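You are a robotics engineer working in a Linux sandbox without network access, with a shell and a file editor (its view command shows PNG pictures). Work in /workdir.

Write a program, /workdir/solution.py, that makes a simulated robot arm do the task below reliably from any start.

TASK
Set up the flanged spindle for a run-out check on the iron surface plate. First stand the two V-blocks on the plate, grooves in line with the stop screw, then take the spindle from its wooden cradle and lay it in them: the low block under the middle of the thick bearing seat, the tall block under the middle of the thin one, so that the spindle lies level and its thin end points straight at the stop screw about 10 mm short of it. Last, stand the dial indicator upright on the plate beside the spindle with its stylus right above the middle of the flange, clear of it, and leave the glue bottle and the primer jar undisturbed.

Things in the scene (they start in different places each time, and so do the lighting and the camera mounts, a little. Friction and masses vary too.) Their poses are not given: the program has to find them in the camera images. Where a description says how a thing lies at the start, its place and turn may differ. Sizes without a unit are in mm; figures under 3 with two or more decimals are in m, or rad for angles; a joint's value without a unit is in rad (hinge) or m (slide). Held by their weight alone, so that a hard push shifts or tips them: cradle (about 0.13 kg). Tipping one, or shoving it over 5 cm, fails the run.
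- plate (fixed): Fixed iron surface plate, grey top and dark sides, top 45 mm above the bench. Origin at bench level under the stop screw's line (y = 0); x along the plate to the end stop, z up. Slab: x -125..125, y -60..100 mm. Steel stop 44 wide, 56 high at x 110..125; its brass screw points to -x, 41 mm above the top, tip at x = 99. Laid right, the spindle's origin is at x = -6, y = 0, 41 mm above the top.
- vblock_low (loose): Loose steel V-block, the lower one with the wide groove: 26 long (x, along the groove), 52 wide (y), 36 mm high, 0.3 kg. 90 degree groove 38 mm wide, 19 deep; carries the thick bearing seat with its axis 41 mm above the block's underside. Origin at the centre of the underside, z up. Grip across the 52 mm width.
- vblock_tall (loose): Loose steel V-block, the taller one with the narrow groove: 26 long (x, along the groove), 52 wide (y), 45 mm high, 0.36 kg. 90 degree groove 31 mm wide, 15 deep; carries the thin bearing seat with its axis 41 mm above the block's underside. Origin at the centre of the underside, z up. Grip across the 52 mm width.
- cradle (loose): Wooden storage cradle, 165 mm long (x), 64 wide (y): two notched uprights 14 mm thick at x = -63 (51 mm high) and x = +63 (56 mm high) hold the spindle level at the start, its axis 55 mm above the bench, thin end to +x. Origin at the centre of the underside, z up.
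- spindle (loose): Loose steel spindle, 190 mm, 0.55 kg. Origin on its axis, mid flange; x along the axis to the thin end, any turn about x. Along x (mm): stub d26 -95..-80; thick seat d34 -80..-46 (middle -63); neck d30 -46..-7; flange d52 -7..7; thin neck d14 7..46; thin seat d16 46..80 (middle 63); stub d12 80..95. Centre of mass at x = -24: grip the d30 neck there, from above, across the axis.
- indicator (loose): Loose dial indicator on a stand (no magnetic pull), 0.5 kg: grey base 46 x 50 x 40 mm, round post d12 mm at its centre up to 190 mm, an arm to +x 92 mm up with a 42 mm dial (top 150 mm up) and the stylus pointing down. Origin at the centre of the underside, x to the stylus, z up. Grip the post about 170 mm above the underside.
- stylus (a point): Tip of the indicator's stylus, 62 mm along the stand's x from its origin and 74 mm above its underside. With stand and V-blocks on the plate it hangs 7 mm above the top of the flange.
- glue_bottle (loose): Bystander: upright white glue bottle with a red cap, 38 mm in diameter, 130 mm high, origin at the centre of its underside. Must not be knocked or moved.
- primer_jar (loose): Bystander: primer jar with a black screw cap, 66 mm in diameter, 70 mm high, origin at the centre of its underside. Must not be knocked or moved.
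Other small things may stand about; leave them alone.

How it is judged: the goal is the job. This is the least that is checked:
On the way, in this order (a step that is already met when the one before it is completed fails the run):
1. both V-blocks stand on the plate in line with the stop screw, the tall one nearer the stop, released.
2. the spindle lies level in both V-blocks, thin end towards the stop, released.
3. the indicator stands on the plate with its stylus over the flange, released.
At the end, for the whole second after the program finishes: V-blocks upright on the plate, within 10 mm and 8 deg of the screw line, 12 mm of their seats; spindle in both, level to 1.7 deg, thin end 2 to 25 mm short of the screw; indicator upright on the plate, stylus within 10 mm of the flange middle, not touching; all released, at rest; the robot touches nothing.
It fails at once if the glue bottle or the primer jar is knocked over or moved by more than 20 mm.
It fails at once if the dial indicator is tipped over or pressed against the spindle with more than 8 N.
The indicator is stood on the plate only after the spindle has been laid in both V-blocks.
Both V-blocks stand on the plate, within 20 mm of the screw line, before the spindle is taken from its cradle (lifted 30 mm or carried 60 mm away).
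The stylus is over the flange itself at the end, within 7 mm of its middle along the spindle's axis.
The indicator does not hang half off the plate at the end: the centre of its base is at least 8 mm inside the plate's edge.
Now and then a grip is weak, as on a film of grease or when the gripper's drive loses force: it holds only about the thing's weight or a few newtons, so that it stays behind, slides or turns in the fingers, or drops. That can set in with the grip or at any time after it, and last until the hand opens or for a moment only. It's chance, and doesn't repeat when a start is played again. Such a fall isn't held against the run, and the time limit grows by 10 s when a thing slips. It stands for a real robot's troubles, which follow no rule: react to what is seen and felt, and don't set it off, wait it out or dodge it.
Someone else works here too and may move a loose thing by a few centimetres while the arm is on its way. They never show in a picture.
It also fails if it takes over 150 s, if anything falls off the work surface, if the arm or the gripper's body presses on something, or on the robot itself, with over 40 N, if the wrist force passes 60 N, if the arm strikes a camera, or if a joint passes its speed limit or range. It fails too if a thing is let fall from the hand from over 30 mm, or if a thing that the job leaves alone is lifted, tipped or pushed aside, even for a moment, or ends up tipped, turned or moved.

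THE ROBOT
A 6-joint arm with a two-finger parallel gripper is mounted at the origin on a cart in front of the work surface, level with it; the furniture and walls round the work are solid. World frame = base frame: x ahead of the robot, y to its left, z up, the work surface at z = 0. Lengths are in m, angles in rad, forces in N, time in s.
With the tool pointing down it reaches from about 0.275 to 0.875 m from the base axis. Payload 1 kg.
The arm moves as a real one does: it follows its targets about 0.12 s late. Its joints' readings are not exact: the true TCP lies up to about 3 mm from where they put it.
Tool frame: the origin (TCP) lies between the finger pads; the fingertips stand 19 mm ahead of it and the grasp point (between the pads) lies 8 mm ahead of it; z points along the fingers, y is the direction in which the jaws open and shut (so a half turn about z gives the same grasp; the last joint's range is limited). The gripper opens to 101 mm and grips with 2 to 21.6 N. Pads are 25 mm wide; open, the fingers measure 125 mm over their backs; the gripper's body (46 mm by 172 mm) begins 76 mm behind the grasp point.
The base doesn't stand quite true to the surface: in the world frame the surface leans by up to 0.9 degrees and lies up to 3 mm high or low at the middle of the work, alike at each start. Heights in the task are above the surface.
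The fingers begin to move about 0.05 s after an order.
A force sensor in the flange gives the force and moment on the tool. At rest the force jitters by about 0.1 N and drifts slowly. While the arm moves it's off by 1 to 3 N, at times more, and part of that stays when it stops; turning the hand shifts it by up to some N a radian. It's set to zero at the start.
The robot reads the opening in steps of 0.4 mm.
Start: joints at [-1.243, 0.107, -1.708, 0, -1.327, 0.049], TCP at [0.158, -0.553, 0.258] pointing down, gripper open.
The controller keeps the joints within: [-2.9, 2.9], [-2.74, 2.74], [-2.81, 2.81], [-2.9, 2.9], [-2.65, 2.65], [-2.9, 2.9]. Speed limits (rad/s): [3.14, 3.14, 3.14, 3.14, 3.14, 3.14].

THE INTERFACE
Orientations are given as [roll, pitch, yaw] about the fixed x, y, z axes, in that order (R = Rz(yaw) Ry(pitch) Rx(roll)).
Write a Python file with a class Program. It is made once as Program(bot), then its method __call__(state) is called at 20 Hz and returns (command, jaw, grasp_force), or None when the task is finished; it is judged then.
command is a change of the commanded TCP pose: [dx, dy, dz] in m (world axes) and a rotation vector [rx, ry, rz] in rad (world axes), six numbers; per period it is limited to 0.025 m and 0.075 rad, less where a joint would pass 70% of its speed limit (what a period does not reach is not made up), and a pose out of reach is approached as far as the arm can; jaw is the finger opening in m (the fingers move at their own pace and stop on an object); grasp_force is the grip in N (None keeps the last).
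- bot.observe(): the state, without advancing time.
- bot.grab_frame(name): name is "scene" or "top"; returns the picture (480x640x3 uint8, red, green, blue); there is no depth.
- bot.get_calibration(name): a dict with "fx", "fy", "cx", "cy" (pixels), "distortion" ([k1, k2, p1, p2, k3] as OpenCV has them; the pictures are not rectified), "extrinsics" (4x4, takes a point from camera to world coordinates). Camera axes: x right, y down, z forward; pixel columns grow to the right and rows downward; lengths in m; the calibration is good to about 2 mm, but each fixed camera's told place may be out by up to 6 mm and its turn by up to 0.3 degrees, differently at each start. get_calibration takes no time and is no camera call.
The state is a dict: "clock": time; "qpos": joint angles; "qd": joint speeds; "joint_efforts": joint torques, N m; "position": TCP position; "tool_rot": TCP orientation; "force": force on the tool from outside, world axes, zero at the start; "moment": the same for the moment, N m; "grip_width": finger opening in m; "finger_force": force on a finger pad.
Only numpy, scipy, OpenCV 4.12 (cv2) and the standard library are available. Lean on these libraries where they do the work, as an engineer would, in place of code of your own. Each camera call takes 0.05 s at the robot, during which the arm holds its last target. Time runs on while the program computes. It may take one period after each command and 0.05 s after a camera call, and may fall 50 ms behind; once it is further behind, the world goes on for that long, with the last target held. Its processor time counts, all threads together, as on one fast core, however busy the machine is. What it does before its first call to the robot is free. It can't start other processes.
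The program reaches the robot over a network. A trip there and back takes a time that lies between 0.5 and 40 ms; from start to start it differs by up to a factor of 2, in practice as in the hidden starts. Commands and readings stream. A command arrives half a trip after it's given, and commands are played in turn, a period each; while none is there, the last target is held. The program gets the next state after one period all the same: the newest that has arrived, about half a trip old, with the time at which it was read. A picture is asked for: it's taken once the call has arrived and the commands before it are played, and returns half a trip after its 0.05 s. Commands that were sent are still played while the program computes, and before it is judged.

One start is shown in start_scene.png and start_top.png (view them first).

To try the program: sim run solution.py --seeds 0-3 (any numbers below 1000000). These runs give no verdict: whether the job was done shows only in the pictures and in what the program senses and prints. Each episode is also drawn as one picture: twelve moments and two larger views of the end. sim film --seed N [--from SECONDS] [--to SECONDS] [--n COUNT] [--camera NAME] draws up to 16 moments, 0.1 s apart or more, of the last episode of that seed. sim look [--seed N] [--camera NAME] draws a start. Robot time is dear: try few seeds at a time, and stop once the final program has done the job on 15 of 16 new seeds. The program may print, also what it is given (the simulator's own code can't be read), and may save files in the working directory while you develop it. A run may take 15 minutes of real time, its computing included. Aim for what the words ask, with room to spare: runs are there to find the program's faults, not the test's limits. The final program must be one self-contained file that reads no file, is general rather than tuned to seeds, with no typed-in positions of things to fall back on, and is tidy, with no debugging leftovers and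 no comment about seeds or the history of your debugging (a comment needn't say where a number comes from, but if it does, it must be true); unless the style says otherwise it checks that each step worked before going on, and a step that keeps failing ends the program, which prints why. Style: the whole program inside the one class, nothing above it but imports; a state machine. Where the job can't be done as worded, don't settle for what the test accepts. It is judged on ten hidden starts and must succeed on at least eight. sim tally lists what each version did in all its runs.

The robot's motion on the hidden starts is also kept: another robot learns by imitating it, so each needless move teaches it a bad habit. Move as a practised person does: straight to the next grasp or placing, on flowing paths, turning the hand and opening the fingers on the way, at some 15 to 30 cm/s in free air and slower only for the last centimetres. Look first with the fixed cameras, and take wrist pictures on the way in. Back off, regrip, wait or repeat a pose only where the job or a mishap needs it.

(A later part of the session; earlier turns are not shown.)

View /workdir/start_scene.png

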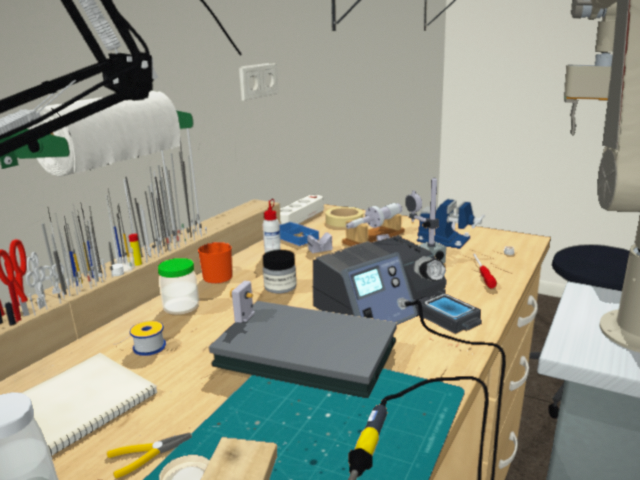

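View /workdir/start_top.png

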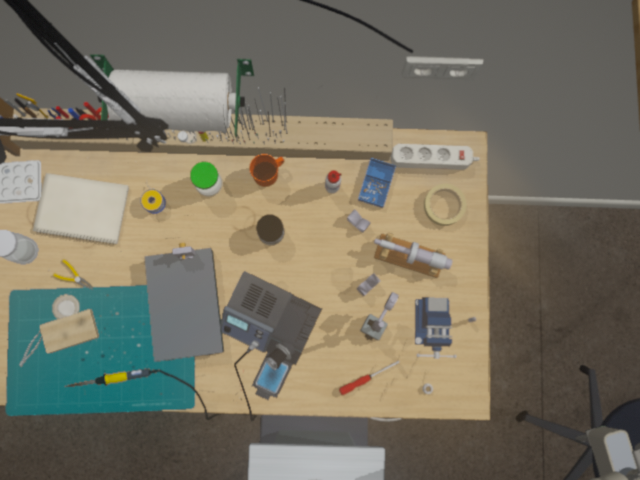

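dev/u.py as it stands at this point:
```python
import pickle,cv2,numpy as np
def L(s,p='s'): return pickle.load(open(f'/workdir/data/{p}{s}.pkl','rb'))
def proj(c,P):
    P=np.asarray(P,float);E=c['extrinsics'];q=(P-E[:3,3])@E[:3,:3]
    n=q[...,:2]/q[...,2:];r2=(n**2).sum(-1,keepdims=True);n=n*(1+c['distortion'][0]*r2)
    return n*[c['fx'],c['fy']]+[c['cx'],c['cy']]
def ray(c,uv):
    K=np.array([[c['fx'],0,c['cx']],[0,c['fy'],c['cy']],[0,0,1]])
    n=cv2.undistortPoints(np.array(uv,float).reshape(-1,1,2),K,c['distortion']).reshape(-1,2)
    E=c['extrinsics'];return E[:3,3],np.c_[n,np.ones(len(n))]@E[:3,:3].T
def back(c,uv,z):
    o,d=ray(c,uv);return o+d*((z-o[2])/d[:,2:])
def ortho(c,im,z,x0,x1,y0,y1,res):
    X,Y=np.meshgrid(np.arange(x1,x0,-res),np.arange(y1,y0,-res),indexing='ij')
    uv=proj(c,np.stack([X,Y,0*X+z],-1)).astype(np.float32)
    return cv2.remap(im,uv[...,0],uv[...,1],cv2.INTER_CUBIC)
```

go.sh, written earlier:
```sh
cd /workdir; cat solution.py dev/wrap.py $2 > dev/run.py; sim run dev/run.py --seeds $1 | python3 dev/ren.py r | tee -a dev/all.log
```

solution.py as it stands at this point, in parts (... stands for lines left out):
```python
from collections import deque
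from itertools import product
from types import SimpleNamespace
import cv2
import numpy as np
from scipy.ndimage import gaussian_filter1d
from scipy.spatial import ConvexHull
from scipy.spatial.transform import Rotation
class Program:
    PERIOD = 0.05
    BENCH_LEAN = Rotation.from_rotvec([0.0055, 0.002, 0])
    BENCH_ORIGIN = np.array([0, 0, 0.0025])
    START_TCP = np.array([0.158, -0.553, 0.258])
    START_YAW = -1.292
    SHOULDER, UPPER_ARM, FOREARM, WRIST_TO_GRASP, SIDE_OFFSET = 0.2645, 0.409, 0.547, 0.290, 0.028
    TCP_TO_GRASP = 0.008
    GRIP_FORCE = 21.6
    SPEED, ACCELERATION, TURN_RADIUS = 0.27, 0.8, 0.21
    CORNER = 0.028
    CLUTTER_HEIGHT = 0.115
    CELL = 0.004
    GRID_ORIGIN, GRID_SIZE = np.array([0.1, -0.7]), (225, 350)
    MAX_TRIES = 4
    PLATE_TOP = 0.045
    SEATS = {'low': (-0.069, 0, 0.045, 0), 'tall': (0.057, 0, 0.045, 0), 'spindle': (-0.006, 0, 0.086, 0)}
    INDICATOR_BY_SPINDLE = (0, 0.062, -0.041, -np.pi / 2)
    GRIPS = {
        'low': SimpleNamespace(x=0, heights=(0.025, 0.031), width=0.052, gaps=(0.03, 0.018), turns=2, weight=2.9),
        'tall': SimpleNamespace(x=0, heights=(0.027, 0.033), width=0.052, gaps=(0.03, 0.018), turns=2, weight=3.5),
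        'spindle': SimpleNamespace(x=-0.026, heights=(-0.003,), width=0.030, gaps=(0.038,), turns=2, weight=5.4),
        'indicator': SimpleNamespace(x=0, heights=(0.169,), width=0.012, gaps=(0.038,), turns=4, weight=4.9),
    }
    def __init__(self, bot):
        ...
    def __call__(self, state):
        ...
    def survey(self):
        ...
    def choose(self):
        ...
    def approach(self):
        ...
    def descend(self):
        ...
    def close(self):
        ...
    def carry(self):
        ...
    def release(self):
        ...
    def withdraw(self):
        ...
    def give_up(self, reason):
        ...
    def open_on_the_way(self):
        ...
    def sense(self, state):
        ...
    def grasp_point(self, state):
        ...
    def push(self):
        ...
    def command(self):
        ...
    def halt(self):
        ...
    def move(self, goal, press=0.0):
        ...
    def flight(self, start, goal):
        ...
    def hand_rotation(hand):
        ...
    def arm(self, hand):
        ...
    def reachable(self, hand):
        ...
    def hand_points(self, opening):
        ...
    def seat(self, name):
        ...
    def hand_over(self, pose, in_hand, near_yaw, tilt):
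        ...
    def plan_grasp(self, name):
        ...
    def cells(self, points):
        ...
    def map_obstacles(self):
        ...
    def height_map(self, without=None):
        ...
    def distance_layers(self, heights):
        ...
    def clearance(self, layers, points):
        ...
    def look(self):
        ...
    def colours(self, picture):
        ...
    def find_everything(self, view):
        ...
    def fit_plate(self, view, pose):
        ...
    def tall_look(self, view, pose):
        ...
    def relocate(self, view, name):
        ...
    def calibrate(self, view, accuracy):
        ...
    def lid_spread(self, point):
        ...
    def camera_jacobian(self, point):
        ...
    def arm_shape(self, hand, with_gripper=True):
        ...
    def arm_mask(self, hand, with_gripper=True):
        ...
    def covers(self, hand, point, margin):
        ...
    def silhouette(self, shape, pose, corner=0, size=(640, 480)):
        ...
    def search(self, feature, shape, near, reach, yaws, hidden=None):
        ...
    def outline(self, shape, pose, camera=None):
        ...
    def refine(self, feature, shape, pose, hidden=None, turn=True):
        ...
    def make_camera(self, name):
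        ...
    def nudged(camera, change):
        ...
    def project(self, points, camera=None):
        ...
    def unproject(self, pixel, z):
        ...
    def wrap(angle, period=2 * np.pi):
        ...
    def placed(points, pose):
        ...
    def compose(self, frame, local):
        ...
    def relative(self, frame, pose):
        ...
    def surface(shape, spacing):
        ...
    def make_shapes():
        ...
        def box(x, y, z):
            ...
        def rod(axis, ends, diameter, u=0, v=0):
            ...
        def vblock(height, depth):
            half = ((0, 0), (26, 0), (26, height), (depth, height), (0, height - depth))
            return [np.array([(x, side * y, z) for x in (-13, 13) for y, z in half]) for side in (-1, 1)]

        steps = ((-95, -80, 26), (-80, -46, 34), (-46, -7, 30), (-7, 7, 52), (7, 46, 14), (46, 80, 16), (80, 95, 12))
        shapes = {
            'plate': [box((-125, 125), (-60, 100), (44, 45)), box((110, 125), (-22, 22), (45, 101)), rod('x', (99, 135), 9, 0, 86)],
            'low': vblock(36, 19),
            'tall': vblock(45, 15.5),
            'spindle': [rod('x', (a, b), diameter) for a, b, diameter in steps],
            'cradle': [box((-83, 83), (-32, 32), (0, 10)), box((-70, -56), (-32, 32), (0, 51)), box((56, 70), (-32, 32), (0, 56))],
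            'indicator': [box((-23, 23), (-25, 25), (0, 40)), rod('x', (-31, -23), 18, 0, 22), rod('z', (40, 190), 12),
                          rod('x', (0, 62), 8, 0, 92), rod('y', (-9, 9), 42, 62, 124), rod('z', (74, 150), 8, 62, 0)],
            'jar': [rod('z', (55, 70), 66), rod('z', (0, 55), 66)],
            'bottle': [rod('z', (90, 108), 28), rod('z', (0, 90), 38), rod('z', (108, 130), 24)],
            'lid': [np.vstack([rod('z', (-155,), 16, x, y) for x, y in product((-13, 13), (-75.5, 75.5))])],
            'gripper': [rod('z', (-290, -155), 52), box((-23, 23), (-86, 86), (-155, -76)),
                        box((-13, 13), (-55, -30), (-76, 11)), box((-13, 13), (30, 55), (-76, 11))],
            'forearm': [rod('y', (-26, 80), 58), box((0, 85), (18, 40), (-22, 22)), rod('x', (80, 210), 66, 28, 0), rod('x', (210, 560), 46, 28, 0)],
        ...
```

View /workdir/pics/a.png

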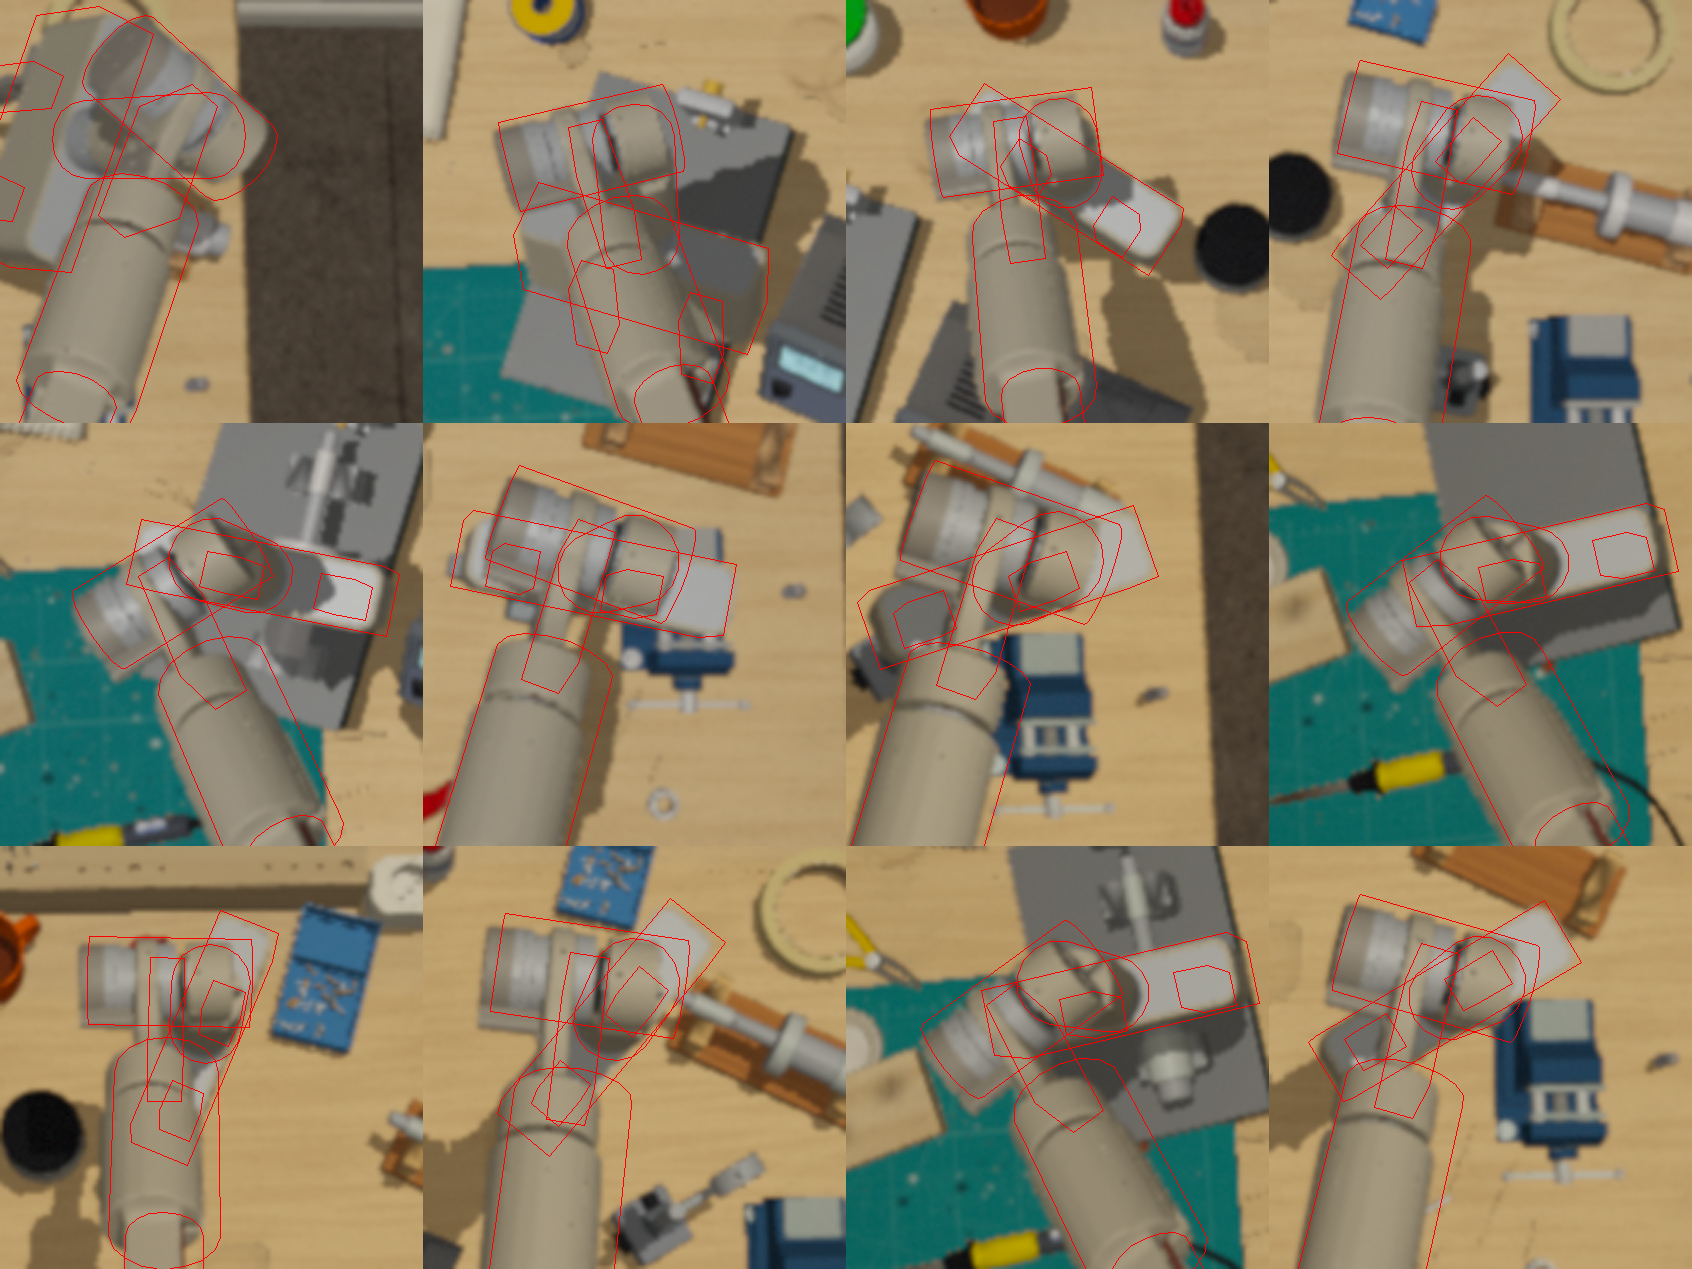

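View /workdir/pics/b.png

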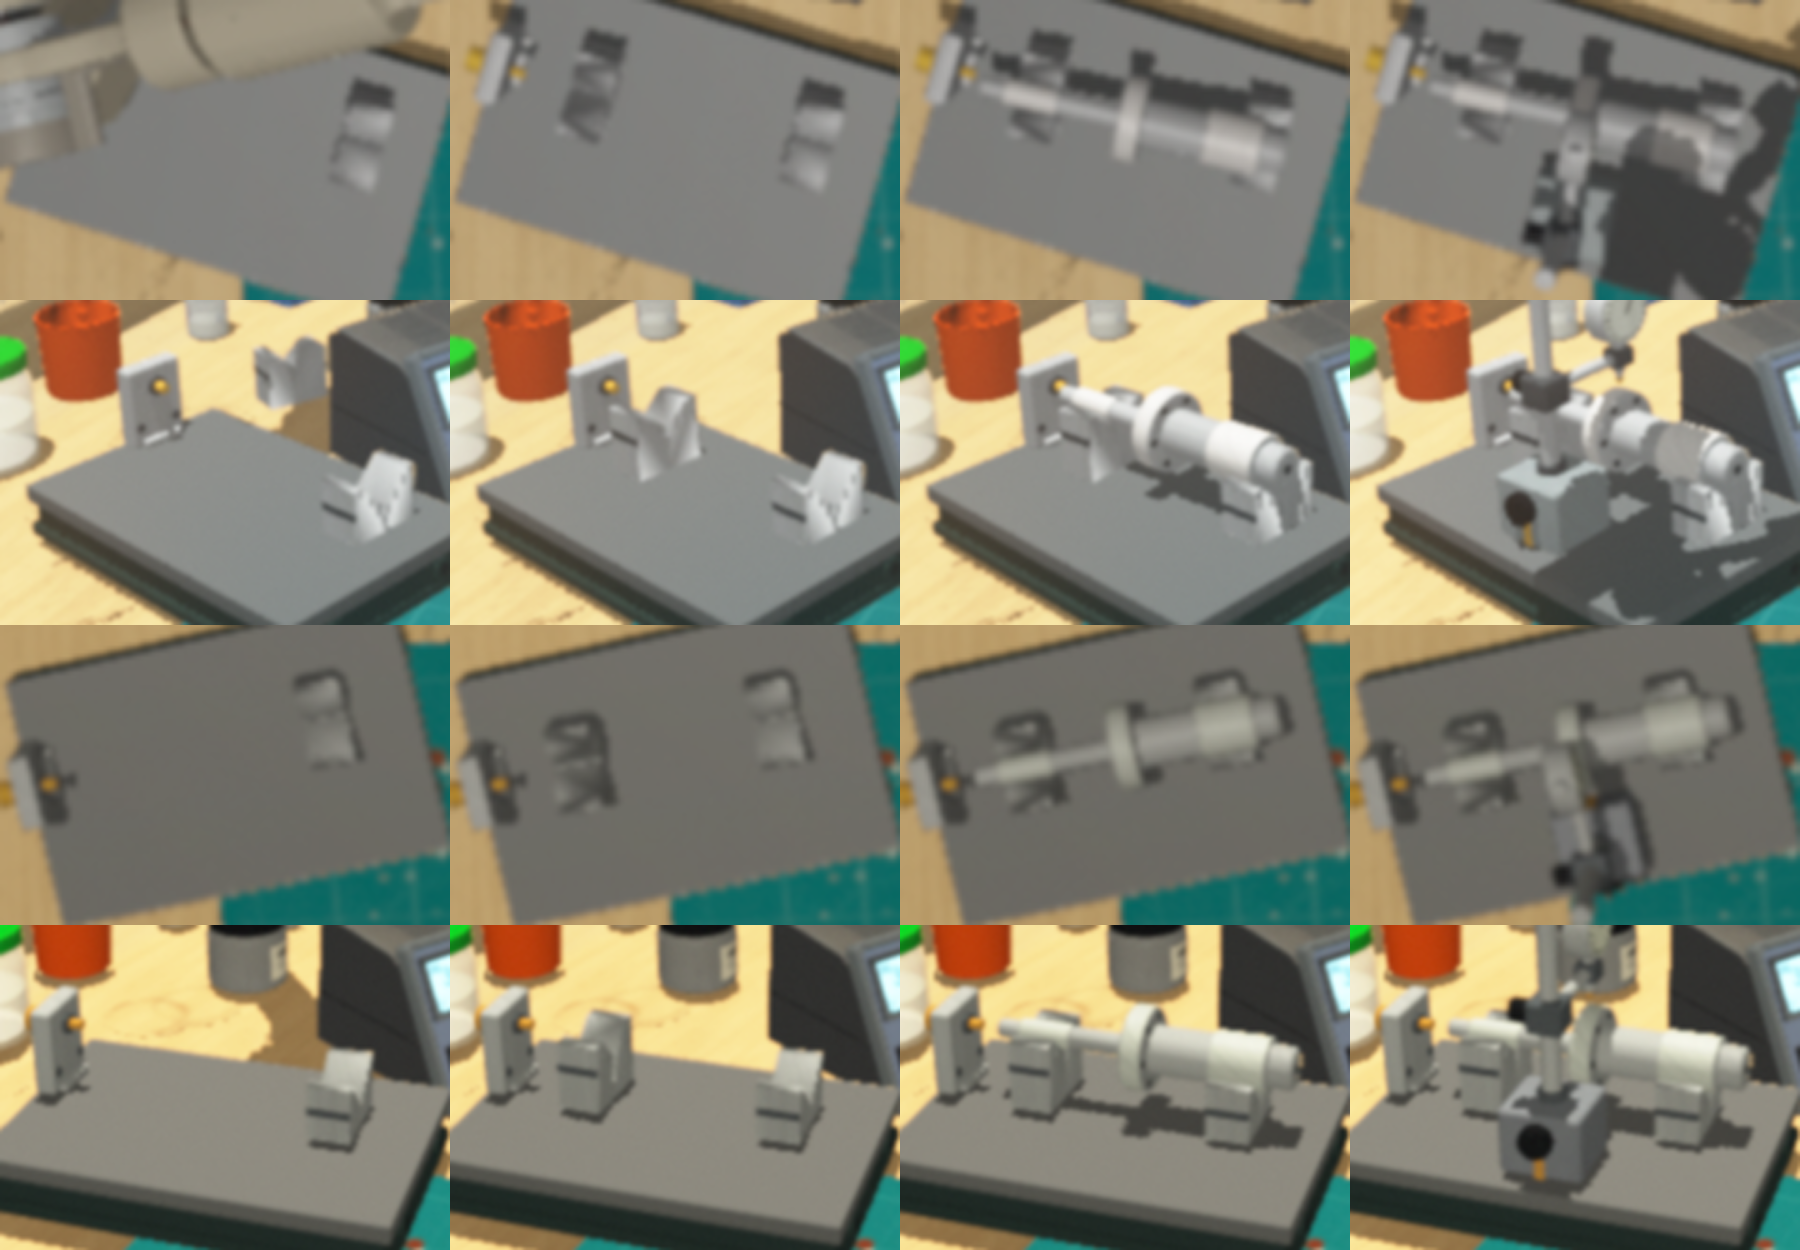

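```bash
cd /workdir; sed -i "s/rod('x', (80, 210), 66, 28, 0), rod('x', (210, 560), 46, 28, 0)/rod('x', (80, 210), 62, 33, 0), rod('x', (210, 560), 46, 33, 0)/" solution.py
cat > dev/x1.py <<'E'
    def give_up(self, reason):
        print('GIVE UP', self.state, self.part, reason); return 'peek'
    def peek(self):
        self.path.clear(); self.in_hand=None; self.jaw=0.08
        for i in range(10): yield
        self.look(); self.bot.grab_frame('scene')
        self.move(np.r_[0.35,-0.35,0.27,self.target[3]*.5-0.4,0])
        while self.path: yield
        self.look(); self.bot.grab_frame('scene')
        return 'finished'
E
bash dev/go.sh 2-11 dev/x1.py | grep -v drawn
```

```text
seed 2: ran (31.77 s, 0.28 s of it while the program computed)
  peaks (forces smoothed over 0.04 s; joint_speed as a share of its limit): {'wrist_N': 9.3, 'joint_speed': 0.42}; upsets: ['vblock_low was moved 19 mm at 3.3 s']
  printed:
    0.00:survey/No 0.44:approach/lo 4.58:carry/lo 8.24:approach/ta 11.13:carry/ta 14.20:approach/sp 18.19:carry/sp 22.10:approach/in 24.98:carry/in 29.35:withdraw/in 30.35:finished/in
seed 3: ran (29.22 s, 0.27 s of it while the program computed)
  peaks (forces smoothed over 0.04 s; joint_speed as a share of its limit): {'wrist_N': 7.12, 'joint_speed': 0.3}; upsets: ['vblock_low was moved 25 mm at 3.0 s']
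  printed:
    0.00:survey/No 0.42:approach/ta 4.67:carry/ta 7.43:approach/lo 9.72:carry/lo 12.59:approach/sp 16.28:carry/sp 20.10:approach/in 23.08:carry/in 26.80:withdraw/in 27.80:finished/in
seed 4: ran (30.3 s, 0.29 s of it while the program computed)
  peaks (forces smoothed over 0.04 s; joint_speed as a share of its limit): {'wrist_N': 8.38, 'joint_speed': 0.49}
  printed:
    0.00:survey/No 0.45:approach/lo 4.54:carry/lo 7.96:approach/ta 11.09:carry/ta 13.91:approach/sp 17.35:carry/sp 21.12:approach/in 24.11:carry/in 27.88:withdraw/in 28.88:finished/in
seed 5: ran (30.89 s, 0.27 s of it while the program computed)
  peaks (forces smoothed over 0.04 s; joint_speed as a share of its limit): {'wrist_N': 7.98, 'joint_speed': 0.38}
  printed:
    0.00:survey/No 0.42:approach/ta 4.72:carry/ta 7.53:approach/lo 10.18:carry/lo 13.34:approach/sp 17.18:carry/sp 21.20:approach/in 24.19:carry/in 28.45:withdraw/in 29.45:finished/in
seed 6: ran (30.76 s, 0.26 s of it while the program computed)
  peaks (forces smoothed over 0.04 s; joint_speed as a share of its limit): {'wrist_N': 9.04, 'joint_speed': 0.36}
  printed:
    0.00:survey/No 0.42:approach/lo 4.72:carry/lo 7.88:approach/ta 10.82:carry/ta 13.74:approach/sp 17.39:carry/sp 21.36:approach/in 24.36:carry/in 28.32:withdraw/in 29.32:finished/in
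seed 7: ran (28.11 s, 0.29 s of it while the program computed)
  peaks (forces smoothed over 0.04 s; joint_speed as a share of its limit): {'wrist_N': 8.55, 'joint_speed': 0.34}
  printed:
    GIVE UP carry indicator dropped
    0.00:survey/No 0.45:approach/ta 4.34:carry/ta 7.71:approach/lo 10.19:carry/lo 12.91:approach/sp 16.74:carry/sp 20.76:approach/in 23.91:carry/in 24.36:peek/in 26.68:finished/in
seed 8: ran (30.14 s, 0.27 s of it while the program computed)
  peaks (forces smoothed over 0.04 s; joint_speed as a share of its limit): {'wrist_N': 7.61, 'joint_speed': 0.37}; upsets: ['vblock_low was moved 16 mm at 3.7 s']
  printed:
    0.00:survey/No 0.42:approach/ta 4.52:carry/ta 7.53:approach/lo 9.97:carry/lo 12.88:approach/sp 16.62:carry/sp 20.52:approach/in 23.61:carry/in 27.77:withdraw/in 28.72:finished/in
seed 9: ran (32.58 s, 0.26 s of it while the program computed)
  peaks (forces smoothed over 0.04 s; joint_speed as a share of its limit): {'wrist_N': 9.03, 'joint_speed': 0.48}; upsets: ['vblock_low was moved 22 mm at 3.0 s']
  printed:
    0.00:survey/No 0.42:approach/lo 4.11:carry/lo 7.42:approach/ta 11.17:carry/ta 14.13:approach/sp 18.02:carry/sp 22.29:approach/in 25.38:carry/in 30.15:withdraw/in 31.15:finished/in
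seed 10: ran (21.21 s, 0.28 s of it while the program computed)
  peaks (forces smoothed over 0.04 s; joint_speed as a share of its limit): {'wrist_N': 5.78, 'joint_speed': 0.33}
  printed:
    GIVE UP carry spindle dropped
    0.00:survey/No 0.44:approach/lo 4.82:carry/lo 7.97:approach/ta 10.41:carry/ta 12.97:approach/sp 16.87:carry/sp 17.27:peek/sp 19.79:finished/sp
seed 11: ran (31.57 s, 0.29 s of it while the program computed)
  peaks (forces smoothed over 0.04 s; joint_speed as a share of its limit): {'wrist_N': 7.93, 'joint_speed': 0.31}
  printed:
    0.00:survey/No 0.45:approach/lo 3.99:carry/lo 7.50:approach/ta 10.34:carry/ta 13.30:approach/sp 16.99:carry/sp 21.15:approach/in 24.14:carry/in 29.15:withdraw/in 30.15:finished/in
10 run
```

```bash
cd /workdir; cat > dev/tr.py <<'E'
from u import *
import sys
np.set_printoptions(precision=3,suppress=True,linewidth=200)
d=L(sys.argv[1],'r');a,b=map(float,sys.argv[2:4])
for l in d['log']:
    s=l['s']
    if a<=s['clock']<=b: print('%.2f'%s['clock'],l['mode'],(l['pos']*1000).round(1),((l['target'][:3]-l['pos'])*1000).round(1),'w %.1f ff %.1f'%(s['grip_width']*1000,s['finger_force']),s['force'].round(1),s['moment'],'%.0f'%(l['cpu']*1000))
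E
python3 dev/tr.py 7 23.3 24.6; echo; python3 dev/tr.py 10 16.3 17.5; echo;  python3 dev/tr.py 11 16.8 17.8; echo; python3 dev/tr.py 11 20.2 21.4
python3 - <<'E'
import sys;sys.path.insert(0,'dev')
from u import *
np.set_printoptions(precision=3,suppress=True,linewidth=200)
for sd,t in ((2,3.3),(3,3.0),(8,3.7),(9,3.0)):
    d=L(sd,'r');T=np.array([l['s']['clock'] for l in d['log']]);P=np.array([l['s']['position'] for l in d['log']])
    p=P[np.argmin(abs(T-t))];po=d['shots'][1]['poses'];print(sd,p,'look at',d['shots'][1]['state']['clock'],{k:(round(np.linalg.norm((v[:3]-p)[:2]),3),round(np.linalg.norm(v[:3]-p),3)) for k,v in po.items() if k in('low','tall')})
    print([ (s['mode'],s['poses'].get('low')) for s in d['shots'][1:9] if s['cam']=='top'])
for sd in range(2,12):
    print(sd,' | '.join(l[8:].replace('array','').replace('np.float64','')[:5]+l[l.index('['):l.index(']')] for l in L(sd,'r')['lines'] if l[0]==' ').replace('  ',' '))
E
```

```text
23.34 descend [ 479.8 -105.4  184.3] [ -0.6  -1.9 -13.7] w 50.0 ff 0.0 [-3.1  0.5 -0.8] [0.007 0.071 0.039] 0
23.39 descend [ 479.9 -105.9  179.7] [ -0.6  -1.5 -10.7] w 50.0 ff 0.0 [-3.6  0.4 -0.1] [0.013 0.074 0.054] 0
23.44 descend [ 480.  -106.2  176. ] [-0.8 -1.2 -7. ] w 50.0 ff 0.0 [-3.3  0.1 -0.3] [0.011 0.071 0.05 ] 0
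23.49 close [ 479.9 -106.4  172.9] [-0.7 -1.  -3.9] w 50.0 ff 0.0 [-3.2  0.6 -0.5] [0.009 0.057 0.042] 0
23.54 close [ 479.7 -106.5  170.6] [-0.5 -0.9 -1.6] w 50.0 ff 0.0 [-3.6  0.6 -0.3] [0.007 0.059 0.041] 0
23.59 close [ 479.4 -106.6  169.4] [-0.2 -0.8 -0.4] w 47.8 ff 0.0 [-3.   0.5 -0.3] [0.011 0.074 0.049] 10
23.71 close [ 480.2 -106.9  169.5] [-0.9 -0.5 -0.5] w 33.5 ff 0.0 [-2.5  0.4 -0.1] [0.004 0.042 0.042] 0
23.76 close [ 480.  -107.   169.4] [-0.8 -0.5 -0.4] w 26.5 ff 0.0 [-2.6  0.5 -0. ] [0.005 0.047 0.035] 0
23.81 close [ 479.8 -107.   169.1] [-0.6 -0.4 -0.1] w 19.1 ff 0.0 [-2.6  0.4 -0.2] [0.007 0.053 0.04 ] 0
23.86 close [ 479.8 -107.1  168.9] [-0.6 -0.4  0.1] w 12.1 ff 0.0 [-2.7  0.6 -0.5] [0.009 0.063 0.037] 0
23.91 carry [ 479.8 -107.1  168.9] [-0.5 -0.   2. ] w 11.4 ff 21.6 [-3.   0.2 -0.2] [0.014 0.051 0.037] 10
23.96 carry [ 479.8 -107.1  168.9] [-0.5  0.6  5.7] w 11.4 ff 21.6 [-3.   0.6 -0.2] [0.031 0.059 0.041] 0
24.01 carry [ 479.8 -107.1  168.9] [-0.4  1.5 11.4] w 11.4 ff 21.6 [-2.8  0.5 -0.5] [0.021 0.016 0.037] 0
24.06 carry [ 479.5 -107.1  169. ] [ 0.   3.  18.9] w 11.4 ff 21.6 [-1.6  0.2 -2. ] [-0.041 -0.137  0.041] 0
24.11 carry [ 477.6 -106.8  169.8] [ 2.1  5.2 27.3] w 11.4 ff 21.6 [-2.2 -0.2 -3.3] [-0.169 -0.122  0.045] 0
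24.16 carry [ 476.2 -105.9  173.2] [ 3.9  8.  34.6] w 11.4 ff 21.6 [-2.3 -0.3 -3.7] [-0.111 -0.075  0.038] 0
24.21 carry [ 475.6 -104.3  179.9] [ 4.9 11.4 39.2] w 11.4 ff 21.6 [-4.  -0.4 -3.3] [-0.132  0.136  0.054] 0
24.26 carry [ 476.7 -102.7  189.3] [ 4.2 15.5 40.7] w 11.0 ff 21.6 [-2.8 -0.6 -2.6] [-0.132  0.094  0.043] 0
24.31 carry [478.2 -99.8 200.1] [ 3.2 18.7 40.4] w 9.2 ff 4.8 [-2.3 -1.  -0.6] [-0.126  0.043  0.049] 0
24.36 peek [479.5 -95.3 212.3] [ 1.9 14.2 28.2] w 3.3 ff 0.0 [-3.1 -0.9  0.3] [-0.03   0.09   0.047] 0
24.41 peek [481.2 -90.2 224.6] [ 0.3  9.1 15.9] w 1.1 ff 0.0 [-3.   0.2 -0.4] [-0.012  0.052  0.041] 0
24.46 peek [482.8 -85.1 235.4] [-1.4  4.   5.2] w 3.3 ff 0.0 [-3.7  0.1  0.9] [0.069 0.075 0.054] 0
24.51 peek [484.3 -82.6 241.9] [-2.9  1.5 -1.4] w 8.8 ff 0.0 [-3.1  0.8  1.6] [0.061 0.039 0.048] 0
24.56 peek [483.9 -82.2 243. ] [-2.5  1.1 -2.4] w 15.5 ff 0.0 [-3.  -0.1  1.1] [-0.012  0.038  0.053] 0

16.30 descend [ 581.8 -273.    68.3] [ -1.7  -0.  -14.5] w 68.1 ff 0.0 [ 3.1 -1.2 -0.3] [0.022 0.031 0.048] 0
16.35 descend [ 581.9 -273.1   63.8] [ -1.7   0.  -11.8] w 68.1 ff 0.0 [ 3.1 -1.9  0.1] [0.014 0.032 0.048] 0
16.40 descend [ 581.7 -273.1   59.8] [-1.5  0.  -7.8] w 68.1 ff 0.0 [ 3.1 -1.2 -0. ] [0.015 0.046 0.057] 0
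16.45 close [ 581.4 -273.    56.5] [-1.2 -0.1 -4.5] w 68.1 ff 0.0 [ 3.  -1.1 -0.1] [0.011 0.04  0.059] 0
16.50 close [ 581.1 -272.8   53.9] [-0.9 -0.3 -1.9] w 68.1 ff 0.0 [ 3.4 -1.4 -0.4] [0.012 0.035 0.058] 0
16.55 close [ 580.6 -272.6   52.5] [-0.5 -0.4 -0.5] w 65.5 ff 0.0 [ 2.8 -1.3 -0.2] [0.023 0.04  0.04 ] 11
16.67 close [ 581.3 -273.1   52.7] [-1.1  0.1 -0.7] w 51.5 ff 0.0 [ 2.9 -1.9  0.1] [0.034 0.03  0.033] 0
16.72 close [ 581.3 -273.2   52.8] [-1.2  0.1 -0.8] w 44.5 ff 0.0 [ 2.6 -1.4  0.4] [0.014 0.034 0.045] 0
16.77 close [ 581.1 -273.1   52.5] [-0.9 -0.  -0.5] w 37.2 ff 0.0 [ 2.4 -1.4  0.4] [0.014 0.03  0.038] 0
16.82 close [ 580.8 -273.    52.2] [-0.6 -0.1 -0.2] w 30.2 ff 2.6 [ 5.  -1.6 -0.2] [0.088 0.336 0.039] 1
16.87 carry [ 580.6 -273.    52.2] [-0.5  0.1  1.8] w 29.4 ff 21.6 [ 2.5 -1.4  0.5] [0.052 0.075 0.052] 12
16.92 carry [ 580.6 -273.    52.2] [-0.5  0.4  5.6] w 29.4 ff 21.6 [ 2.6 -1.6  0.5] [0.042 0.1   0.047] 0
16.97 carry [ 580.6 -273.    52.2] [-0.6  1.1 11.4] w 29.4 ff 21.6 [ 2.7 -1.7  0.4] [0.03  0.057 0.046] 0
17.02 carry [ 580.6 -272.9   52.2] [-0.7  2.3 19. ] w 29.4 ff 21.6 [ 3.9 -2.1 -1.9] [-0.1   -0.149  0.059] 0
17.07 carry [ 579.5 -272.3   52.7] [ 0.1  4.2 27.9] w 29.4 ff 21.6 [ 4.9 -1.9 -5.2] [-0.116 -0.289  0.026] 0
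17.12 carry [ 576.2 -270.7   55.3] [ 2.7  7.8 35.4] w 29.4 ff 21.6 [ 3.  -1.7 -6.1] [-0.017 -0.008  0.042] 0
17.17 carry [ 573.9 -269.    60.9] [ 4.1 14.8 38.5] w 29.4 ff 21.6 [ 0.6 -1.2 -5.6] [0.021 0.196 0.037] 1
17.22 carry [ 574.1 -267.9   71.1] [ 2.6 24.1 34.2] w 25.4 ff 16.7 [ 0.8 -0.7  6.2] [0.095 0.458 0.078] 0
17.27 peek [ 579.7 -266.6   86.5] [-3.  22.9 18.8] w 11.0 ff 0.0 [ 3.5 -3.1  0.3] [-0.159 -0.12   0.036] 0
17.32 peek [ 582.8 -261.2   99.8] [-6.1 17.5  5.5] w 4.0 ff 0.0 [ 4.3 -1.7  1. ] [ 0.057 -0.124  0.026] 0
17.37 peek [ 582.2 -251.7  108. ] [-5.4  8.  -2.7] w 5.5 ff 0.0 [2.  0.4 2.1] [0.22  0.109 0.033] 2
17.42 peek [ 582.7 -245.5  111.1] [-6.   1.7 -5.8] w 11.0 ff 0.0 [3.4 0.2 1.4] [0.24  0.008 0.039] 0
17.47 peek [ 581.7 -245.1  110.7] [-5.   1.4 -5.4] w 17.7 ff 0.0 [ 4.  -1.9  0.3] [ 0.073 -0.009  0.038] 0

16.84 close [ 610.  -247.6   52.7] [-1.1 -0.2 -0.7] w 44.5 ff 0.0 [1.6 2.3 0.4] [-0.011 -0.009 -0.006] 0
16.89 close [ 609.7 -247.6   52.3] [-0.8 -0.2 -0.3] w 37.2 ff 0.0 [1.7 2.4 0.2] [-0.009  0.001 -0.005] 0
16.94 close [ 609.4 -247.5   52. ] [-0.5 -0.3 -0. ] w 30.2 ff 2.9 [3.9 1.1 0.2] [ 0.248  0.263 -0.009] 0
16.99 carry [ 609.3 -247.4   52. ] [-0.4 -0.2  1.9] w 29.4 ff 21.6 [1.7 2.3 0.4] [ 0.031  0.045 -0.016] 9
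17.04 carry [ 609.3 -247.4   52. ] [-0.5  0.2  5.8] w 29.4 ff 21.6 [1.4 2.4 0.2] [ 0.058  0.067 -0.019] 0
17.09 carry [ 609.3 -247.4   52. ] [-0.7  0.7 11.6] w 29.4 ff 21.6 [1.9 2.5 0.4] [ 0.039  0.032 -0.019] 0
17.14 carry [ 609.3 -247.4   52.1] [-0.9  1.7 19.3] w 29.4 ff 21.6 [ 2.7  1.6 -2.1] [-0.07  -0.174 -0.007] 0
17.19 carry [ 608.1 -247.    52.3] [-0.3  3.3 28.6] w 29.4 ff 21.6 [ 4.1  0.7 -6. ] [-0.146 -0.324 -0.03 ] 0
17.24 carry [ 604.  -245.4   54.1] [ 2.9  5.5 37.9] w 29.4 ff 21.6 [ 2.1  2.1 -6.7] [-0.042 -0.017 -0.016] 0
17.29 carry [ 600.5 -243.7   58.8] [ 4.6 10.3 44.3] w 29.4 ff 21.6 [-0.2  1.9 -7.6] [ 0.02   0.227 -0.001] 0
17.34 carry [ 600.9 -242.6   67.4] [ 2.  17.5 45.5] w 29.4 ff 21.6 [ 0.8  1.2 -7.7] [-0.081  0.077 -0.003] 0
17.39 carry [ 602.9 -240.9   79.8] [-2.4 24.9 41.8] w 29.4 ff 21.6 [ 2.1  0.1 -7.4] [-0.185 -0.095 -0.008] 0
17.44 carry [ 604.2 -237.    94.5] [-6.3 30.6 35.3] w 29.4 ff 21.6 [ 2.   0.5 -4.2] [-0.181 -0.029 -0.003] 0
17.49 carry [ 604.9 -230.7  108. ] [-9.6 34.  29.7] w 29.4 ff 21.6 [ 2.6  0.2 -3.6] [-0.166 -0.094 -0.008] 0
17.54 carry [ 604.  -222.1  118.9] [-11.3  35.2  26.7] w 29.4 ff 21.6 [ 3.6  1.2 -4.2] [-0.098 -0.152 -0.012] 0
17.59 carry [ 600.9 -212.2  127.1] [-10.9  35.   26.2] w 29.4 ff 21.6 [ 2.9  1.8 -4.5] [-0.026 -0.059 -0.015] 0
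17.64 carry [ 596.8 -202.   134. ] [-9.4 34.6 27.2] w 29.4 ff 21.6 [ 2.6  1.5 -5.4] [ 0.001  0.045 -0.015] 0
17.69 carry [ 593.2 -192.   140.8] [-8.4 34.4 28.1] w 29.4 ff 21.6 [ 2.   1.  -5.4] [ 0.     0.049 -0.014] 0
17.74 carry [ 590.4 -182.1  148.4] [-8.2 34.3 28.4] w 29.4 ff 21.6 [ 2.   0.9 -5.5] [-0.013  0.019 -0.009] 0
17.79 carry [ 588.1 -172.4  156.7] [-8.6 34.4 27.9] w 29.4 ff 21.6 [ 3.1  1.6 -4.9] [-0.008  0.005 -0.014] 0

20.24 carry [455.2 328.7 104.2] [ -0.7   1.  -11.7] w 29.4 ff 21.6 [ 1.7  0.5 -4.8] [ 0.017 -0.02   0.001] 0
20.29 carry [455.  329.  100.2] [-0.6  0.9 -9.7] w 29.4 ff 21.6 [ 1.4  0.5 -4.8] [-0.005 -0.005  0.006] 0
20.34 carry [454.9 329.2  96.8] [-0.5  0.8 -8. ] w 29.4 ff 21.6 [ 1.2  0.4 -5.3] [-0.002 -0.004  0.004] 1
20.39 carry [454.9 329.4  93.9] [-0.5  0.6 -6.6] w 29.4 ff 21.6 [ 1.4 -0.1 -5.1] [-0.001 -0.006 -0.003] 0
20.44 carry [455.  329.6  91.7] [-0.6  0.5 -5.6] w 29.4 ff 21.6 [ 1.4 -0.  -5.4] [-0.004 -0.01  -0.004] 0
20.49 carry [455.1 329.8  89.8] [-0.7  0.3 -4.8] w 29.4 ff 21.6 [ 1.4  0.6 -5.1] [ 0.002 -0.013  0.005] 0
20.54 carry [455.1 330.   88.2] [-0.8  0.1 -4.2] w 29.4 ff 21.6 [ 1.4  0.7 -5. ] [ 0.005 -0.021  0.006] 0
20.59 carry [455.1 330.1  86.8] [-0.7  0.  -3.9] w 29.4 ff 21.6 [ 1.6  0.4 -5. ] [ 0.    -0.012  0.007] 0
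20.64 carry [455.  330.2  85.5] [-0.7 -0.  -3.6] w 29.4 ff 21.6 [ 1.2  0.2 -5.1] [-0.003 -0.013  0.001] 0
20.69 carry [455.  330.3  84.4] [-0.6 -0.1 -3.5] w 29.4 ff 21.6 [ 1.2  0.4 -5. ] [ 0.007 -0.02   0.012] 0
20.74 carry [455.2 330.7  83.5] [-0.9 -0.4 -3.6] w 29.4 ff 21.6 [ 1.6  0.9 -4.6] [ 0.058 -0.051  0.035] 0
20.79 carry [455.4 330.8  83.4] [-1.  -0.6 -4.4] w 29.4 ff 21.6 [ 0.9  0.3 -2.5] [-0.056  0.046  0.043] 0
20.84 carry [455.5 330.8  83.3] [-1.1 -0.5 -5.4] w 29.4 ff 21.6 [ 0.1 -0.1 -0.3] [-0.137  0.162  0.036] 0
20.89 release [455.8 331.   83.3] [-1.5 -0.7 -0.5] w 29.4 ff 21.6 [-0.4 -1.2  1.5] [-0.217  0.265  0.01 ] 0
20.94 release [456.3 331.3  83.2] [-2.  -1.  -0.5] w 29.4 ff 21.6 [-1.1 -1.3  3.6] [-0.29   0.348 -0.034] 0
20.99 release [457.3 332.1  82.8] [-3.  -1.8 -0.1] w 32.0 ff 0.0 [1.1 0.  0.6] [-0.015 -0.01  -0.013] 17
21.10 choose [455.9 331.2  83.1] [-1.6 -1.   1.7] w 45.3 ff 0.0 [ 0.4  0.2 -0. ] [-0.055  0.053  0.013] 10
21.15 approach [456.5 331.8  83.5] [-2.2 -1.6  5.1] w 51.9 ff 0.0 [2.1 0.7 0.6] [ 0.033 -0.034  0.005] 1
21.20 approach [456.2 331.6  83.6] [-1.9 -1.4 10.9] w 59.2 ff 0.0 [2.5 1.  0.1] [ 0.023 -0.034  0.007] 0
21.25 approach [454.7 330.4  83.8] [-0.4 -0.5 18.5] w 64.8 ff 0.0 [ 1.9  0.8 -0.3] [-0.018  0.011  0.007] 0
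21.30 approach [453.6 329.7  85.5] [ 0.7 -0.3 26.7] w 67.0 ff 0.0 [ 2.3  0.5 -1. ] [ 0.002 -0.002  0.005] 0
21.35 approach [452.7 329.   89.7] [ 1.7 -1.  34.3] w 67.7 ff 0.0 [ 1.5  0.1 -1.4] [-0.02   0.015  0.002] 0
21.40 approach [452.5 328.9  96.5] [ 2.1 -4.5 40.3] w 67.7 ff 0.0 [ 1.5 -0.1 -1.4] [-0.005 -0.     0.005] 0
2 [ 0.532 -0.052  0.204] look at 2.8583 {'low': (np.float64(0.048), np.float64(0.21)), 'tall': (np.float64(0.159), np.float64(0.259))}
[('approach', array([ 0.558, -0.012,  0.   ,  1.617])), ('close', array([ 0.555, -0.013,  0.   ,  1.617])), ('release', array([0.428, 0.325, 0.045, 2.907])), ('approach', array([0.428, 0.325, 0.045, 2.907])), ('close', array([0.428, 0.325, 0.045, 2.907])), ('release', array([0.428, 0.325, 0.045, 2.907]))]
3 [ 0.558 -0.087  0.168] look at 3.1917 {'low': (np.float64(0.274), np.float64(0.322)), 'tall': (np.float64(0.216), np.float64(0.274))}
[('approach', array([0.667, 0.165, 0.   , 2.317])), ('close', array([0.668, 0.171, 0.   , 2.317])), ('release', array([0.668, 0.168, 0.   , 2.317])), ('approach', array([0.668, 0.168, 0.   , 2.317])), ('close', array([0.653, 0.188, 0.   , 2.322])), ('release', array([0.414, 0.302, 0.045, 3.17 ]))]
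8 [ 0.602 -0.009  0.116] look at 2.8917 {'low': (np.float64(0.158), np.float64(0.196)), 'tall': (np.float64(0.004), np.float64(0.116))}
[('approach', array([0.672, 0.133, 0.   , 2.242])), ('close', array([0.676, 0.137, 0.   , 2.242])), ('release', array([ 0.674,  0.135, -0.   ,  2.242])), ('approach', array([ 0.674,  0.135, -0.   ,  2.242])), ('close', array([ 0.683,  0.148, -0.   ,  2.239])), ('release', array([0.433, 0.345, 0.045, 3.277]))]
9 [ 0.535 -0.175  0.202] look at 2.575 {'low': (np.float64(0.059), np.float64(0.21)), 'tall': (np.float64(0.359), np.float64(0.411))}
[('approach', array([ 0.575, -0.132,  0.   , -0.012])), ('close', array([ 0.568, -0.136,  0.   , -0.013])), ('release', array([0.471, 0.3  , 0.045, 0.128])), ('approach', array([0.471, 0.3  , 0.045, 0.128])), ('close', array([0.471, 0.3  , 0.045, 0.128])), ('release', array([0.471, 0.3  , 0.045, 0.128]))]
2 0.229[3.4232, 1.1222 | 0.238[2.3087, 2.1885 | 0.289[-0.6734, 2.9492 | 0.350[-0.2436, 1.7324 | 0.360[ 1.1582, -1.4511 | 0.088[ 1.2232, -1.261 | 0.321[1.3586, 0.6687 | 0.335[ 1.095 , -0.2986 | 0.101[ 0.468 , -0.6646 | 0.229[-0.0398, 2.3072 | 0.346[-0.1057, -0.0725 | 0.402[ 0.576 , -1.1014
3 0.468[-0.867 , -6.1141 | 0.382[0.3343, 3.1676 | 0.311[-0.4233, 0.9976 | 0.455[ 0.3867, -1.0062 | 0.426[-0.5585, -1.4057 | 0.315[ 0.3733, -1.4696 | 0.367[1.002 , 0.4952 | 0.403[ 3.0876, -1.2138 | 0.295[ 0.028 , -0.6243 | 0.493[-0.3535, -0.5821 | 0.466[-0.8497, -0.9511 | 0.340[-0.6736, 0.0039
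4 0.409[-7.0117, 1.1854 | 0.426[0.5086, 1.27  | 0.266[0.816 , 0.0748 | 0.352[-2.216 , 1.6962 | 0.337[-0.8117, 0.627 | 0.290[0.4111, 0.0128 | 0.328[-0.2408, 0.5894 | 0.393[-0.0942, 0.4849 | 0.251[ 0.2691, -0.69  | 0.399[0.0707, 1.7899 | 0.433[-0.2161, 0.535 | 0.337[ 0.5385, -0.6551
5 0.444[-1.7302, 0.9253 | 0.460[-0.1466, -0.2584 | 0.388[ 1.286 , -0.0996 | 0.454[ 0.12 , -0.0887 | 0.460[0.0729, 0.1221 | 0.276[ 0.2579, -0.5003 | 0.367[-0.0368, 0.0782 | 0.428[0.1652, 0.3363 | 0.260[-0.1182, -0.2236 | 0.412[-0.5143, -0.6357 | 0.357[-1.0359, -0.5585 | 0.278[-1.2551, 0.0801
6 0.237[ 2.2652, -1.1382 | 0.211[-0.3399, -0.5398 | 0.228[-1.5023, 1.4265 | 0.326[-0.4143, -1.536 | 0.402[-1.1211, -0.5525 | 0.282[-1.4438, 0.1275 | 0.368[1.4012, 0.0192 | 0.348[ 2.0114, -0.1183 | 0.241[-1.0214, -0.1162 | 0.396[-1.6189, -0.5009 | 0.306[-1.0356, 0.4966 | 0.296[-0.0908, 0.2139
7 0.380[-0.7609, -1.2096 | 0.431[2.8148, 1.9391 | 0.310[-1.4757, 1.0548 | 0.449[-0.2437, 1.5482 | 0.456[ 0.6417, -0.2192 | 0.296[0.3943, 0.9925 | 0.426[3.7078, 0.9394 | 0.344[2.2129, 0.9712 | 0.281[-0.5219, -0.7449 | 0.364[-0.6457, 1.291 | 0.324[0.2958, 0.1593
8 0.360[-3.2338, -3.7778 | 0.411[1.9899, 2.0466 | 0.300[0.0348, 1.014 | 0.435[-0.4035, 2.3057 | 0.448[0.3366, 0.3545 | 0.269[-0.0419, -0.5303 | 0.395[-0.3489, 2.7662 | 0.334[0.9498, 0.0754 | 0.275[-0.1619, -0.1668 | 0.401[0.1191, 2.4188 | 0.359[-0.43 , -0.3155 | 0.274[-0.8632, 0.6397
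9 0.317[7.6048, 3.9272 | 0.307[-1.7075, -0.8865 | 0.302[ 1.011 , -0.5134 | 0.318[0.356, 2.157 | 0.292[0.673 , 1.4703 | 0.264[-0.1074, 0.1782 | 0.361[1.5954, 0.4796 | 0.313[ 0.5821, -0.6667 | 0.298[ 0.3617, -1.0265 | 0.339[0.3608, 0.5818 | 0.323[ 0.019 , -0.3402 | 0.336[0.6385, 0.3743
10 0.324[-0.0314, 3.0894 | 0.371[-0.0596, -0.22  | 0.247[0.2019, 1.6081 | 0.364[-0.2423, -0.7664 | 0.424[-0.5868, 0.1442 | 0.264[-0.3051, 0.558 | 0.402[0.8572, 2.1886 | 0.360[0.8133, 0.4279
11 0.229[-10.3154, -3.9555 | 0.273[1.5697, 3.1976 | 0.209[1.2036, 3.6802 | 0.307[-3.5812, 2.2478 | 0.289[-0.2276, -0.8421 | 0.224[-1.113 , -1.4418 | 0.343[1.5203, 5.1244 | 0.373[2.2697, 0.8119 | 0.188[-0.9081, -1.1724 | 0.318[-0.2711, 3.6883 | 0.278[-1.6463, -3.6612 | 0.276[-2.8973, -0.4991
```

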